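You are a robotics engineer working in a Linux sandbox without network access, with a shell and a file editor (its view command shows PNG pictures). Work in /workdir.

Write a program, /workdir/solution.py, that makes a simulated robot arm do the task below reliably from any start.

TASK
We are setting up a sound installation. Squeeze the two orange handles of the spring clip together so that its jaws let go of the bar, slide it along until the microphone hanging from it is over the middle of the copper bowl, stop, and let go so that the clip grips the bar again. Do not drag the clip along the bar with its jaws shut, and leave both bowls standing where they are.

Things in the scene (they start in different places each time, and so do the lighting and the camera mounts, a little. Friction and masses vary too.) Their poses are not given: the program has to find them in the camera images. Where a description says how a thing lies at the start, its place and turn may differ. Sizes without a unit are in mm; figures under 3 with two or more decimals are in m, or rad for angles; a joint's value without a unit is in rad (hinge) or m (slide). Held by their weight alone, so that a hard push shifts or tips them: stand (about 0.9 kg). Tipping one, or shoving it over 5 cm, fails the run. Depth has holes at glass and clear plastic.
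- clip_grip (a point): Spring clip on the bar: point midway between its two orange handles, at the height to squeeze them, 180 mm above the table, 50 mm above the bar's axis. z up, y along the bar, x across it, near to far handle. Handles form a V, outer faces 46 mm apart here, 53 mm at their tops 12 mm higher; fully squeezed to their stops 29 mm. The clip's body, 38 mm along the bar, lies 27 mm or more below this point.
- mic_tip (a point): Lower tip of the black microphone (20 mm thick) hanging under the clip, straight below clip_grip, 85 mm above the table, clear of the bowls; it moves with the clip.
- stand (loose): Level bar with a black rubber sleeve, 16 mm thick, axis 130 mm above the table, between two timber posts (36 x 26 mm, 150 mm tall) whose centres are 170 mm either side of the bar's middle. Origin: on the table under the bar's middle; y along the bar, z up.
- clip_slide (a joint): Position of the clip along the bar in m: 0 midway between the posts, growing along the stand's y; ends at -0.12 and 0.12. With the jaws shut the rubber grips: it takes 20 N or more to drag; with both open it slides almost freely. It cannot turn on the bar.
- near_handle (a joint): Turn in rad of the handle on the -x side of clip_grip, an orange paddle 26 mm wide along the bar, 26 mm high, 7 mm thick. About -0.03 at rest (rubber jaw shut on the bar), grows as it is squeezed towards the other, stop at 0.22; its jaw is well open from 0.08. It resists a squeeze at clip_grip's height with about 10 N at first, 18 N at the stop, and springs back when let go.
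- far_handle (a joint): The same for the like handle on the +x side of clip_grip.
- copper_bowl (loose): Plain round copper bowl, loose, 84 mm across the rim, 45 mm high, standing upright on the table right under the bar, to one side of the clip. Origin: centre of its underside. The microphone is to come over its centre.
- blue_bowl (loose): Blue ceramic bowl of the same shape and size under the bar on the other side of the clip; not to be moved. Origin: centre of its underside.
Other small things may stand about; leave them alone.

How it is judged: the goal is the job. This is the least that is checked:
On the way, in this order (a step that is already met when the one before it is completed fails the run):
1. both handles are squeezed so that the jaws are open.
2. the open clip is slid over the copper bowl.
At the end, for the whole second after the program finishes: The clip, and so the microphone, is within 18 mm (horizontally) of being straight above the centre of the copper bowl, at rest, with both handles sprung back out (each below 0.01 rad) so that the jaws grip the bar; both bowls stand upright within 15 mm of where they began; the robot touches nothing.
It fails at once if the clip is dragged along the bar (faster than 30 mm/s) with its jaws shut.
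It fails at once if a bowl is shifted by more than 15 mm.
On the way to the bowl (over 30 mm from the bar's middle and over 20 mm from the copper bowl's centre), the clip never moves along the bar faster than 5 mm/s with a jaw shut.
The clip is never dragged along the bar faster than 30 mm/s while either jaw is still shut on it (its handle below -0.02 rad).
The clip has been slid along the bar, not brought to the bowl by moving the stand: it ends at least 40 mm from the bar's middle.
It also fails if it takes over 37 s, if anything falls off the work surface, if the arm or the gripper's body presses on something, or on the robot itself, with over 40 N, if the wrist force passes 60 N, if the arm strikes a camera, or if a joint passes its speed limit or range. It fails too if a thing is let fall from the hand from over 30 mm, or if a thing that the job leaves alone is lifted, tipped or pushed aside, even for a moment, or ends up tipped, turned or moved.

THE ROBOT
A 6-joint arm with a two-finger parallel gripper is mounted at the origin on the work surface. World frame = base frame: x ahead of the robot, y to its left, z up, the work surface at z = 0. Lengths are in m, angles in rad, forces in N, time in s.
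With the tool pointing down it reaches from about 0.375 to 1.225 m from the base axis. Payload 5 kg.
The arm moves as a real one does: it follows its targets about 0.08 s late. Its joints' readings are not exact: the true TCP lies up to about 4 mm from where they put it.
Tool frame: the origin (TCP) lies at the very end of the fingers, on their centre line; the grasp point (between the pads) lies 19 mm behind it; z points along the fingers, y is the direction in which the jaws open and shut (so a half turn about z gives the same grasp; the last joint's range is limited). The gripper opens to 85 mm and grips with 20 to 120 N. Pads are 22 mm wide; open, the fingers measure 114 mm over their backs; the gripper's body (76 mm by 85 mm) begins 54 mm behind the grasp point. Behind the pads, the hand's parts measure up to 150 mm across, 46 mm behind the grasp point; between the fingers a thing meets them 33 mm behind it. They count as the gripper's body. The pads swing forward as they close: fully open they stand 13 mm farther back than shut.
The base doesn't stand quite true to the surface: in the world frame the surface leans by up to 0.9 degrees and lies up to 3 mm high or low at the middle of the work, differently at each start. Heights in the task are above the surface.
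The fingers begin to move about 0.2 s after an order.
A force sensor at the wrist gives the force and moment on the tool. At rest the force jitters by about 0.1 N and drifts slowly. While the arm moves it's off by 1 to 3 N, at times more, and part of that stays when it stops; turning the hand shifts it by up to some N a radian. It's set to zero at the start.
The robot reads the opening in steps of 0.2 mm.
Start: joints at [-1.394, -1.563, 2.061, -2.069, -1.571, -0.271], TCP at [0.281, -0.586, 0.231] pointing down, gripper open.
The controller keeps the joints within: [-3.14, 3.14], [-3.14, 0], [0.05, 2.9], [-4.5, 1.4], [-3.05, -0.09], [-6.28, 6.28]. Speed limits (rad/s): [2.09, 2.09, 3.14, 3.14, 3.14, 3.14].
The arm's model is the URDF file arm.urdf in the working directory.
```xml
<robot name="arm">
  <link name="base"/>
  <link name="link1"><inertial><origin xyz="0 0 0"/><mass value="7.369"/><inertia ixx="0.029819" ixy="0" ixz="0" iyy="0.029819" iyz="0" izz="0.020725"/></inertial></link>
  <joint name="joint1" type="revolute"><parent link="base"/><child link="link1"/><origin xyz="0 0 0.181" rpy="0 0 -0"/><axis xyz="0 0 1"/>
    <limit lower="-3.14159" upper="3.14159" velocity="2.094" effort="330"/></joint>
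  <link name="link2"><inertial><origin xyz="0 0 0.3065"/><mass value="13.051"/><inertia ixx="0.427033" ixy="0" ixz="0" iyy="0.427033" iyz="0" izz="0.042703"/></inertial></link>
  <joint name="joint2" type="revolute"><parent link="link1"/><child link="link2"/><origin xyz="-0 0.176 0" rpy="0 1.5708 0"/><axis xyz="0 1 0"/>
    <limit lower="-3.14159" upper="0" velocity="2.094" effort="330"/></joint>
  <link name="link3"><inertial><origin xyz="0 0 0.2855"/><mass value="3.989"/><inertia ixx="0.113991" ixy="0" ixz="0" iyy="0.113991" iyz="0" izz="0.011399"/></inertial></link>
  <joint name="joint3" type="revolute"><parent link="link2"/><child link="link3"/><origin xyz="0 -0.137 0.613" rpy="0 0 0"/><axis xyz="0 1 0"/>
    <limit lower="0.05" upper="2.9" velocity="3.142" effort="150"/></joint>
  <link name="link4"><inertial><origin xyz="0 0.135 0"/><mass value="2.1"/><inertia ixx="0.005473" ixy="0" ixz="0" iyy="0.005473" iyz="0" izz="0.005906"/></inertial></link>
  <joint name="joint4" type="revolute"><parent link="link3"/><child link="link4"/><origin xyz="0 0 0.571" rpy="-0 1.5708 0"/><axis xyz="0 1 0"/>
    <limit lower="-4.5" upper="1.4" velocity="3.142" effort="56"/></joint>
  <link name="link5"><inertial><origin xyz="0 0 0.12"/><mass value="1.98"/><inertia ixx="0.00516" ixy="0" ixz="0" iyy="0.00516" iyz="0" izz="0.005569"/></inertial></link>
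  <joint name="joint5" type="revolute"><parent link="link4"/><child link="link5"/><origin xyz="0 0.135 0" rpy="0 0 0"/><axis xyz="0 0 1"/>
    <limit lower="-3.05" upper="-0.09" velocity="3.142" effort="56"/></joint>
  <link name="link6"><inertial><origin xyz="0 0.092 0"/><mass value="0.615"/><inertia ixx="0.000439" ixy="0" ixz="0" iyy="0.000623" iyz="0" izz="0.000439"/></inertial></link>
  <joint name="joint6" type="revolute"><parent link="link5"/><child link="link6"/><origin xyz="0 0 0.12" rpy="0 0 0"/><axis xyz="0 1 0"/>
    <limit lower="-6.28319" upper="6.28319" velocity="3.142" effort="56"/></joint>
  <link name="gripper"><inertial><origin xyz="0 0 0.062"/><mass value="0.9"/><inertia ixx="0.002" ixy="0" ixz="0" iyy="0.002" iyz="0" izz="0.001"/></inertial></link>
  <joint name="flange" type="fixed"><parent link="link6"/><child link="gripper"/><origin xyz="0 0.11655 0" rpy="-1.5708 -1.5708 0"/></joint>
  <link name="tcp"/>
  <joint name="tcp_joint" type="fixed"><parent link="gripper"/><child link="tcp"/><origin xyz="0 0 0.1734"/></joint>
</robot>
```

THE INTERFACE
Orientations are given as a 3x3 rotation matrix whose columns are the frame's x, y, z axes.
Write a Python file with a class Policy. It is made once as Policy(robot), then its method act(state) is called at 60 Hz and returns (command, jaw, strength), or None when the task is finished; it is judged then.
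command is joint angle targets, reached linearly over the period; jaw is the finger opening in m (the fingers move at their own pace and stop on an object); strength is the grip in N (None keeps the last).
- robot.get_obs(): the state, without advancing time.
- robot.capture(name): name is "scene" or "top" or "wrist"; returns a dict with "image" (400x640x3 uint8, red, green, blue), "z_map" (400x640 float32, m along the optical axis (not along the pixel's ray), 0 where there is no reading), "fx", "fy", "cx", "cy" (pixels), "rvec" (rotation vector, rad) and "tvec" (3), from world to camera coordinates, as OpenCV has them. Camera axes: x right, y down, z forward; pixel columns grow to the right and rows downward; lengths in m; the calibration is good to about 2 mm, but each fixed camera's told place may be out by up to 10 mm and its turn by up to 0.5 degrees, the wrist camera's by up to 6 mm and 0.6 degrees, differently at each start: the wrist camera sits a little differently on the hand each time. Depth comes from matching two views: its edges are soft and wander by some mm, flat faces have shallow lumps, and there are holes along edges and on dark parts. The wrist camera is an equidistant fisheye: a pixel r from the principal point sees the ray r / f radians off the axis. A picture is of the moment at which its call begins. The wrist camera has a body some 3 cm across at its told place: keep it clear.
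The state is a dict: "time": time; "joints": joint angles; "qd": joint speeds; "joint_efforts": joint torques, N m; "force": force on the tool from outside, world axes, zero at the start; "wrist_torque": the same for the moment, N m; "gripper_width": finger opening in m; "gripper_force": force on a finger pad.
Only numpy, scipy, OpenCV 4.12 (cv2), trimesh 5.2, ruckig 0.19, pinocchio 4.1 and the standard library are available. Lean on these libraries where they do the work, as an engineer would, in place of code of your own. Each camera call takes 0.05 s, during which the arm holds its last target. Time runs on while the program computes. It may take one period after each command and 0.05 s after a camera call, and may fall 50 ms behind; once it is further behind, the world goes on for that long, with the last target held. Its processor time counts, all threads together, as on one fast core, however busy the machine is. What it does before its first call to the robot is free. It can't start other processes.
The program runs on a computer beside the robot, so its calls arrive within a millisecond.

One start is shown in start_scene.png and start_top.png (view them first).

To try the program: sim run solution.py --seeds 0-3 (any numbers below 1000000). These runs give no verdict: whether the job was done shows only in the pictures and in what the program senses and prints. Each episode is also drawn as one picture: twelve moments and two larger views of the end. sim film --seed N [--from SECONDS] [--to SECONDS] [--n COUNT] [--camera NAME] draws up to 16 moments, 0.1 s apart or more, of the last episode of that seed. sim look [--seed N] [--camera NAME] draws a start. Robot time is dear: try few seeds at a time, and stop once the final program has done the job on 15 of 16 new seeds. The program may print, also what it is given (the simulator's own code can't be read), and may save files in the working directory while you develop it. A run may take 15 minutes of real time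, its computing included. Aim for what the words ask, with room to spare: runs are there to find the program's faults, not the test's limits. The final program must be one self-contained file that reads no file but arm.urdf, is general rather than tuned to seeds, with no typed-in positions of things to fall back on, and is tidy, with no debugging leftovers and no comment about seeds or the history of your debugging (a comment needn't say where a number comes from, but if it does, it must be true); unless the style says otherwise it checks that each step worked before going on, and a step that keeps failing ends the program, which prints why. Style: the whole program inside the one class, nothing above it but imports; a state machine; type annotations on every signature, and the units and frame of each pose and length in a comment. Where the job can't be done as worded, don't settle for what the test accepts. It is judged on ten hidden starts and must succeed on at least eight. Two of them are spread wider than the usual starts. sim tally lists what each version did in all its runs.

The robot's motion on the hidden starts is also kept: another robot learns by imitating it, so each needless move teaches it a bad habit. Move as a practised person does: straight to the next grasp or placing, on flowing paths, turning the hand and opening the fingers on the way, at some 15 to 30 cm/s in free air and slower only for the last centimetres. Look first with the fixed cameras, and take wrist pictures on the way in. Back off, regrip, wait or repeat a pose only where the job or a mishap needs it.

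View /workdir/start_scene.png

View /workdir/start_top.png

```bash
cd /workdir; ls -la; sim --help; sim run --help; sim look --help; sim film --help; nproc
```

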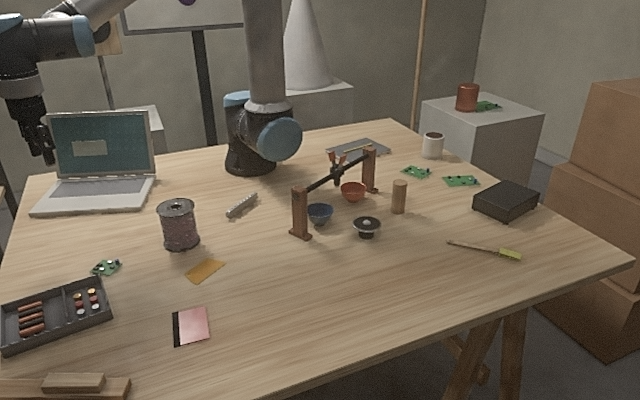

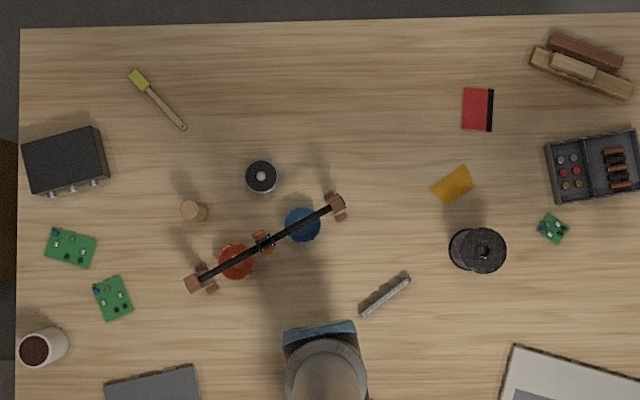

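```text
total 728
drwxr-xr-x  3 agent agent   4096 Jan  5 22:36 .
drwxr-xr-x 23 root  root    4096 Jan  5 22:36 ..
-rw-r--r--  1 agent agent   2861 Jan  1  1970 arm.urdf
drwxr-xr-x  2 agent agent   4096 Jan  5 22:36 pics
-rw-r--r--  1 agent agent 368566 Jan  1  1970 start_scene.png
-rw-r--r--  1 agent agent 357713 Jan  1  1970 start_top.png
usage: sim [-h] {run,look,film,tally} ...

positional arguments:
  {run,look,film,tally}

options:
  -h, --help            show this help message and exit
usage: sim run [-h] [--seeds SEEDS] [--film] program

positional arguments:
  program

options:
  -h, --help     show this help message and exit
  --seeds SEEDS
  --film
usage: sim look [-h] [--seed SEED] [--camera CAMERA]

options:
  -h, --help       show this help message and exit
  --seed SEED
  --camera CAMERA
usage: sim film [-h] [--seed SEED] [--from START] [--to STOP] [--n N]
                [--camera CAMERA]

options:
  -h, --help       show this help message and exit
  --seed SEED
  --from START
  --to STOP
  --n N
  --camera CAMERA
4
```

```bash
cd /workdir; mkdir -p data; cat > probe.py <<'E'
import numpy as np, pickle, hashlib, time
class Policy:
    def __init__(s, robot): s.r=robot
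    def act(s, st):
        d={n:s.r.capture(n) for n in ("top","scene","wrist")}
        d['state']=st
        h=hashlib.md5(np.asarray(d['top']['tvec']).tobytes()).hexdigest()[:6]
        pickle.dump(d,open(f'data/p_{h}.pkl','wb'))
        print('saved',h)
        return None
E
sim run probe.py --seeds 0-11; ls data pics
```

```text
seed 0: ran (1.45 s)
  peaks (forces smoothed over 0.04 s; joint_speed as a share of its limit): {'wrist_N': 0.03, 'joint_speed': 0.0}
  printed:
    saved 14bab2
seed 1: ran (1.45 s)
  peaks (forces smoothed over 0.04 s; joint_speed as a share of its limit): {'wrist_N': 0.03, 'joint_speed': 0.0}
  printed:
    saved 8f1cb8
seed 2: ran (1.45 s)
  peaks (forces smoothed over 0.04 s; joint_speed as a share of its limit): {'wrist_N': 0.03, 'joint_speed': 0.0}
  printed:
    saved af5d64
seed 3: ran (1.45 s)
  peaks (forces smoothed over 0.04 s; joint_speed as a share of its limit): {'wrist_N': 0.03, 'joint_speed': 0.0}
  printed:
    saved d967ea
seed 4: ran (1.45 s)
  peaks (forces smoothed over 0.04 s; joint_speed as a share of its limit): {'wrist_N': 0.02, 'joint_speed': 0.0}
  printed:
    saved df941a
seed 5: ran (1.45 s)
  peaks (forces smoothed over 0.04 s; joint_speed as a share of its limit): {'wrist_N': 0.03, 'joint_speed': 0.0}
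  printed:
    saved 5d11ef
seed 6: ran (1.45 s)
  peaks (forces smoothed over 0.04 s; joint_speed as a share of its limit): {'wrist_N': 0.03, 'joint_speed': 0.0}
  printed:
    saved 11d3e9
seed 7: ran (1.45 s)
  peaks (forces smoothed over 0.04 s; joint_speed as a share of its limit): {'wrist_N': 0.08, 'joint_speed': 0.0}
  printed:
    saved c439b4
seed 8: ran (1.45 s)
  peaks (forces smoothed over 0.04 s; joint_speed as a share of its limit): {'wrist_N': 0.03, 'joint_speed': 0.0}
  printed:
    saved b66a1b
seed 9: ran (1.45 s)
  peaks (forces smoothed over 0.04 s; joint_speed as a share of its limit): {'wrist_N': 0.06, 'joint_speed': 0.0}
  printed:
    saved 8d72f8
seed 10: ran (1.45 s)
  peaks (forces smoothed over 0.04 s; joint_speed as a share of its limit): {'wrist_N': 0.03, 'joint_speed': 0.0}
  printed:
    saved a8d4b5
seed 11: ran (1.45 s)
  peaks (forces smoothed over 0.04 s; joint_speed as a share of its limit): {'wrist_N': 0.03, 'joint_speed': 0.0}
  printed:
    saved 05021e
12 run
data:
p_05021e.pkl
p_11d3e9.pkl
p_14bab2.pkl
p_5d11ef.pkl
p_8d72f8.pkl
p_8f1cb8.pkl
p_a8d4b5.pkl
p_af5d64.pkl
p_b66a1b.pkl
p_c439b4.pkl
p_d967ea.pkl
p_df941a.pkl

pics:
```

```bash
cd /workdir/data; i=0; for h in 14bab2 8f1cb8 af5d64 d967ea df941a 5d11ef 11d3e9 c439b4 b66a1b 8d72f8 a8d4b5 05021e; do [ -f p_$h.pkl ] && mv p_$h.pkl s$i.pkl; i=$((i+1)); done; ls; cd ..; cat > v.py <<'E'
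import pickle,numpy as np,cv2
np.set_printoptions(precision=4,suppress=True)
D=[pickle.load(open(f'data/s{i}.pkl','rb')) for i in range(12)]
for n in ('top','scene'):
    im=np.vstack([np.hstack([D[r*3+c][n]['image'] for c in range(3)]) for r in range(4)])
    cv2.imwrite(f'pics/all_{n}.png',im[...,::-1])
cv2.imwrite('pics/w.png',D[0]['wrist']['image'][...,::-1])
for d in D[:3]:
  for n in ('top','scene','wrist'):
    c=d[n];R=cv2.Rodrigues(np.array(c['rvec']))[0]
    print(n,list(c.keys()),c['fx'],c['fy'],c['cx'],c['cy'],-R.T@c['tvec'],R.ravel())
print(D[0]['state'])
E
python3 v.py
```

View /workdir/pics/all_top.png

View /workdir/pics/all_scene.png

View /workdir/pics/w.png

```text
s0.pkl
s1.pkl
s10.pkl
s11.pkl
s2.pkl
s3.pkl
s4.pkl
s5.pkl
s6.pkl
s7.pkl
s8.pkl
s9.pkl
top ['image', 'z_map', 'fx', 'fy', 'cx', 'cy', 'rvec', 'tvec'] 545.2755868465165 545.2755868465165 313.7419205547303 202.8544768737938 [0.4383 0.022  1.2668] [-0.0102 -0.9999 -0.0065 -0.9967  0.0107 -0.0803  0.0804  0.0057 -0.9967]
scene ['image', 'z_map', 'fx', 'fy', 'cx', 'cy', 'rvec', 'tvec'] 445.2137135010186 445.2137135010186 317.0591300865118 196.20627764371343 [ 1.4688 -0.3557  0.7087] [ 0.3795  0.9251  0.0138  0.4569 -0.1744 -0.8723 -0.8045  0.3373 -0.4888]
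wrist ['image', 'z_map', 'fx', 'fy', 'cx', 'cy', 'rvec', 'tvec'] 309.70691628693146 309.70691628693146 317.2118887795718 203.17241192778388 [ 0.3049 -0.6551  0.3735] [-0.9015 -0.4327 -0.0002 -0.4148  0.864   0.2854 -0.1234  0.2574 -0.9584]
top ['image', 'z_map', 'fx', 'fy', 'cx', 'cy', 'rvec', 'tvec'] 545.2755868465165 545.2755868465165 313.7419205547303 202.8544768737938 [0.4315 0.0457 1.2832] [-0.02   -0.9998 -0.0041 -0.9967  0.0203 -0.0783  0.0783  0.0025 -0.9969]
scene ['image', 'z_map', 'fx', 'fy', 'cx', 'cy', 'rvec', 'tvec'] 445.2137135010186 445.2137135010186 317.0591300865118 196.20627764371343 [ 1.4814 -0.3695  0.6557] [ 0.3988  0.917   0.0047  0.423  -0.1794 -0.8882 -0.8136  0.3562 -0.4595]
wrist ['image', 'z_map', 'fx', 'fy', 'cx', 'cy', 'rvec', 'tvec'] 309.70691628693146 309.70691628693146 317.2118887795718 203.17241192778388 [ 0.3049 -0.6551  0.3735] [-0.9015 -0.4327 -0.0002 -0.4148  0.864   0.2854 -0.1234  0.2574 -0.9584]
top ['image', 'z_map', 'fx', 'fy', 'cx', 'cy', 'rvec', 'tvec'] 545.2755868465165 545.2755868465165 313.7419205547303 202.8544768737938 [0.4271 0.0463 1.2912] [ 0.0139 -0.9998  0.0146 -0.9958 -0.0151 -0.0903  0.0905 -0.0133 -0.9958]
scene ['image', 'z_map', 'fx', 'fy', 'cx', 'cy', 'rvec', 'tvec'] 445.2137135010186 445.2137135010186 317.0591300865118 196.20627764371343 [ 1.4848 -0.3476  0.6893] [ 0.3717  0.9283 -0.0072  0.4508 -0.1873 -0.8728 -0.8115  0.3212 -0.4881]
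wrist ['image', 'z_map', 'fx', 'fy', 'cx', 'cy', 'rvec', 'tvec'] 309.70691628693146 309.70691628693146 317.2118887795718 203.17241192778388 [ 0.3049 -0.6551  0.3735] [-0.9015 -0.4327 -0.0002 -0.4148  0.864   0.2854 -0.1234  0.2574 -0.9584]
{'time': 0.0, 'joints': array([-1.394 , -1.5633,  2.0612, -2.0688, -1.5708, -0.271 ]), 'qd': array([ 0.0006, -0.0004, -0.0011, -0.0003, -0.001 ,  0.    ]), 'joint_efforts': array([ -0.3101, -41.8774, -41.5586,  -4.1288,   0.0095,   0.0018]), 'force': array([0., 0., 0.]), 'wrist_torque': array([-0.0001, -0.0011,  0.0007]), 'gripper_force': 0.0, 'gripper_width': 0.08549}
```

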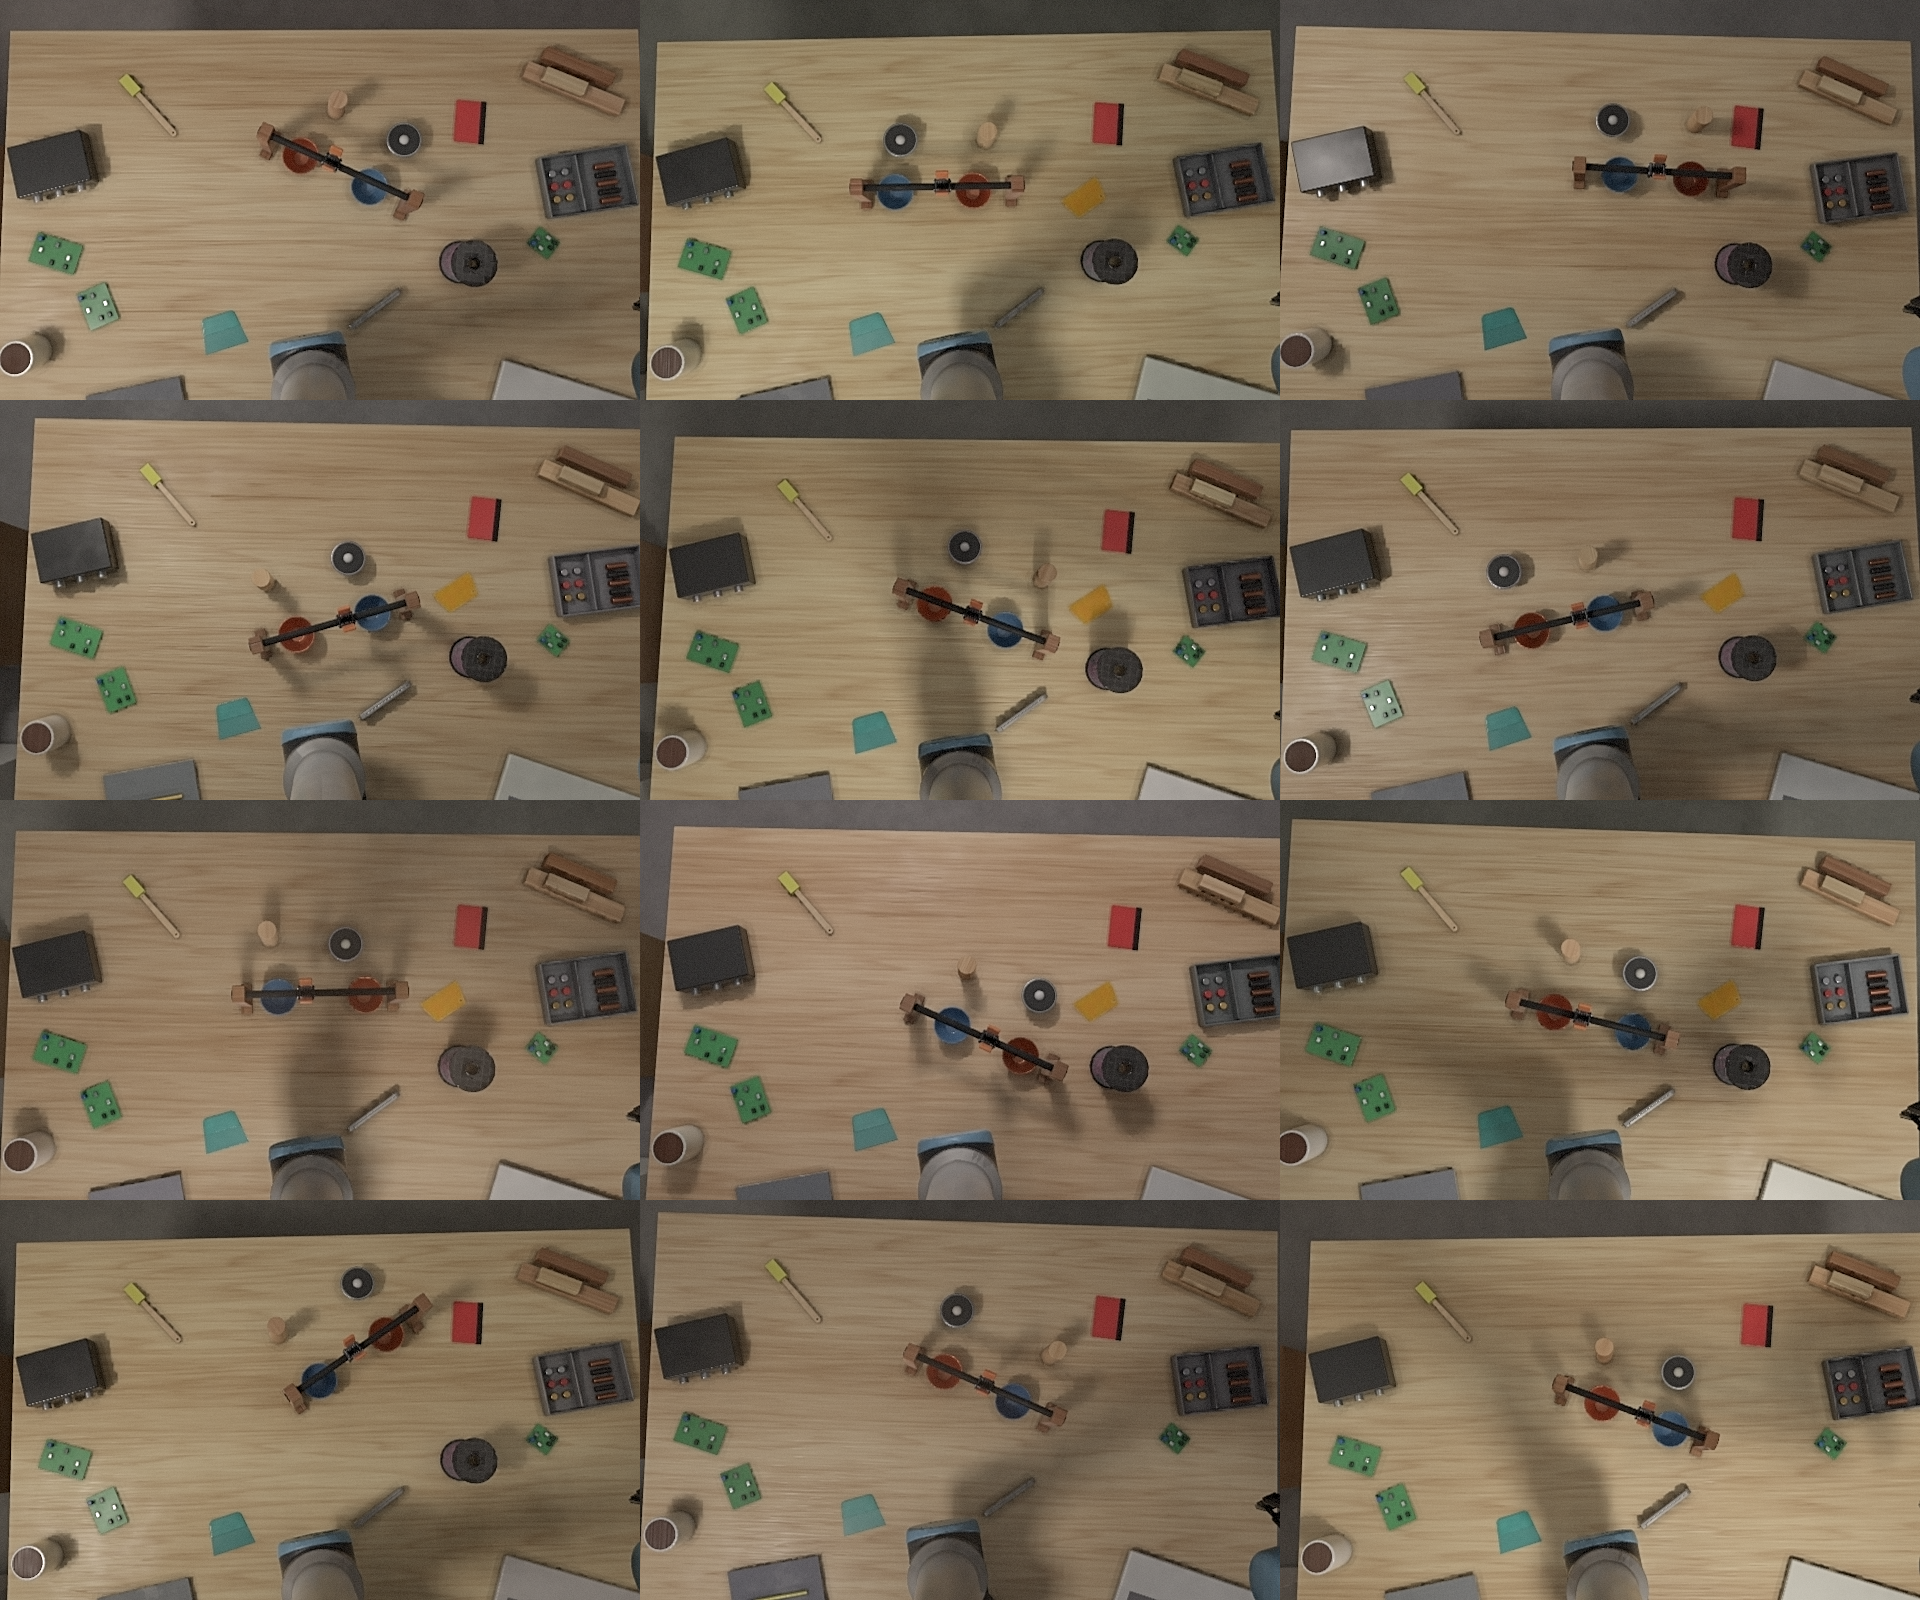

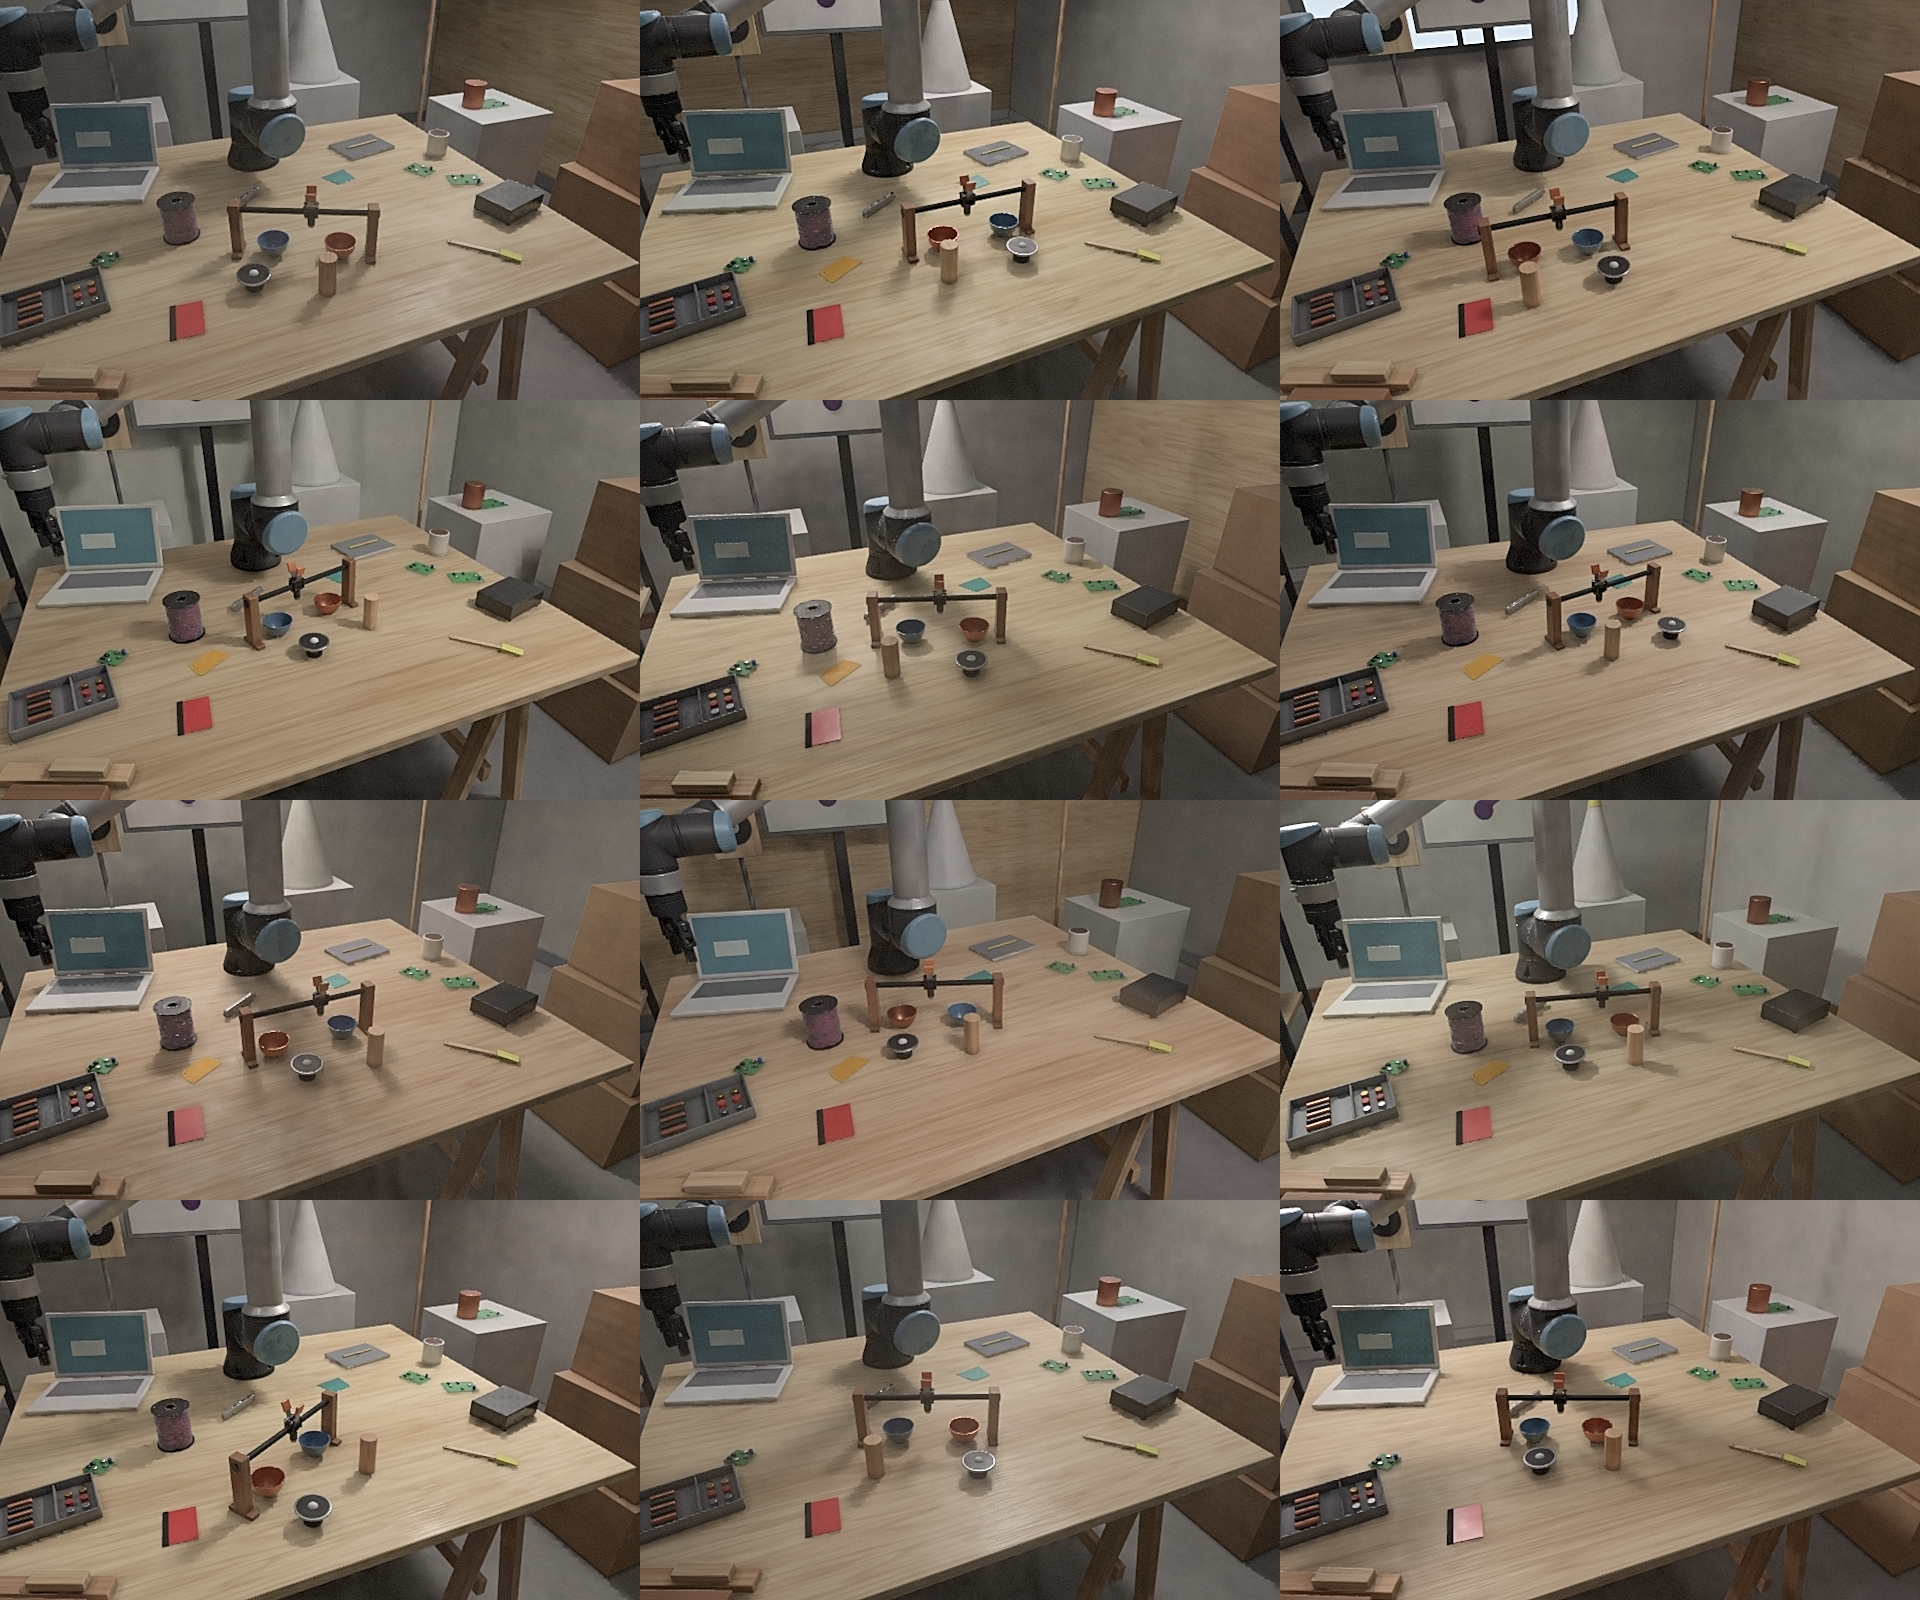

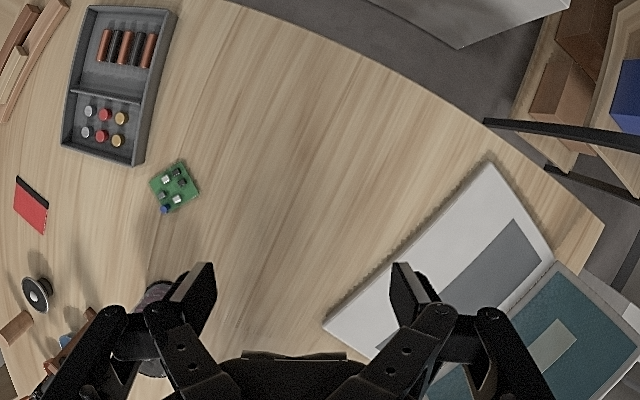

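```bash
cd /workdir; cat > v.py <<'E'
import pickle,numpy as np,cv2
np.set_printoptions(precision=4,suppress=True)
def cloud(c):
    v,u=np.mgrid[:400,:640];z=c['z_map']
    P=np.stack([(u-c['cx'])/c['fx']*z,(v-c['cy'])/c['fy']*z,z],-1)
    R=cv2.Rodrigues(np.array(c['rvec']))[0]
    return (P-c['tvec'])@R
rows=[]
for i,(u,v) in zip((0,1,6,9),((338,168),(298,188),(320,193),(355,153))):
    c=pickle.load(open(f'data/s{i}.pkl','rb'))['top'];P=cloud(c)
    h=cv2.applyColorMap(np.clip((P[...,2]+.02)/.22*255,0,255).astype('u1'),cv2.COLORMAP_TURBO);h[c['z_map']==0]=255
    s=np.s_[v-60:v+60,u-100:u+100]
    rows.append(cv2.resize(np.hstack([c['image'][...,::-1][s],h[s]]),None,fx=4,fy=4,interpolation=0))
cv2.imwrite('pics/a.png',np.vstack(rows))
d=pickle.load(open(f'data/s0.pkl','rb'));c=d['wrist']
h=cv2.applyColorMap(np.clip(c['z_map']/.4*255,0,255).astype('u1'),cv2.COLORMAP_TURBO);h[c['z_map']==0]=255
W=[pickle.load(open(f'data/s{i}.pkl','rb'))['wrist']['image'][240:400,...,::-1] for i in range(5)]
cv2.imwrite('pics/w.png',np.vstack([h]+W))
import pinocchio as pin
m=pin.buildModelFromUrdf('arm.urdf');dd=m.createData();pin.framesForwardKinematics(m,dd,d['state']['joints']);T=dd.oMf[m.getFrameId('tcp')]
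R=cv2.Rodrigues(np.array(c['rvec']))[0];print(T,T.rotation.T@(-R.T@c['tvec']-T.translation),T.rotation.T@R.T)
E
python3 v.py
```

View /workdir/pics/a.png

View /workdir/pics/w.png

```text
  R =
   0.432987     -0.9014 1.03797e-05
    -0.9014   -0.432987 -9.2284e-05
8.76791e-05 3.06015e-05          -1
  p =  0.281436 -0.585931  0.231341
 [ 0.0726  0.0088 -0.1421] [[-0.0003 -0.9584 -0.2855]
 [ 1.     -0.0002 -0.0003]
 [ 0.0002 -0.2855  0.9584]]
```

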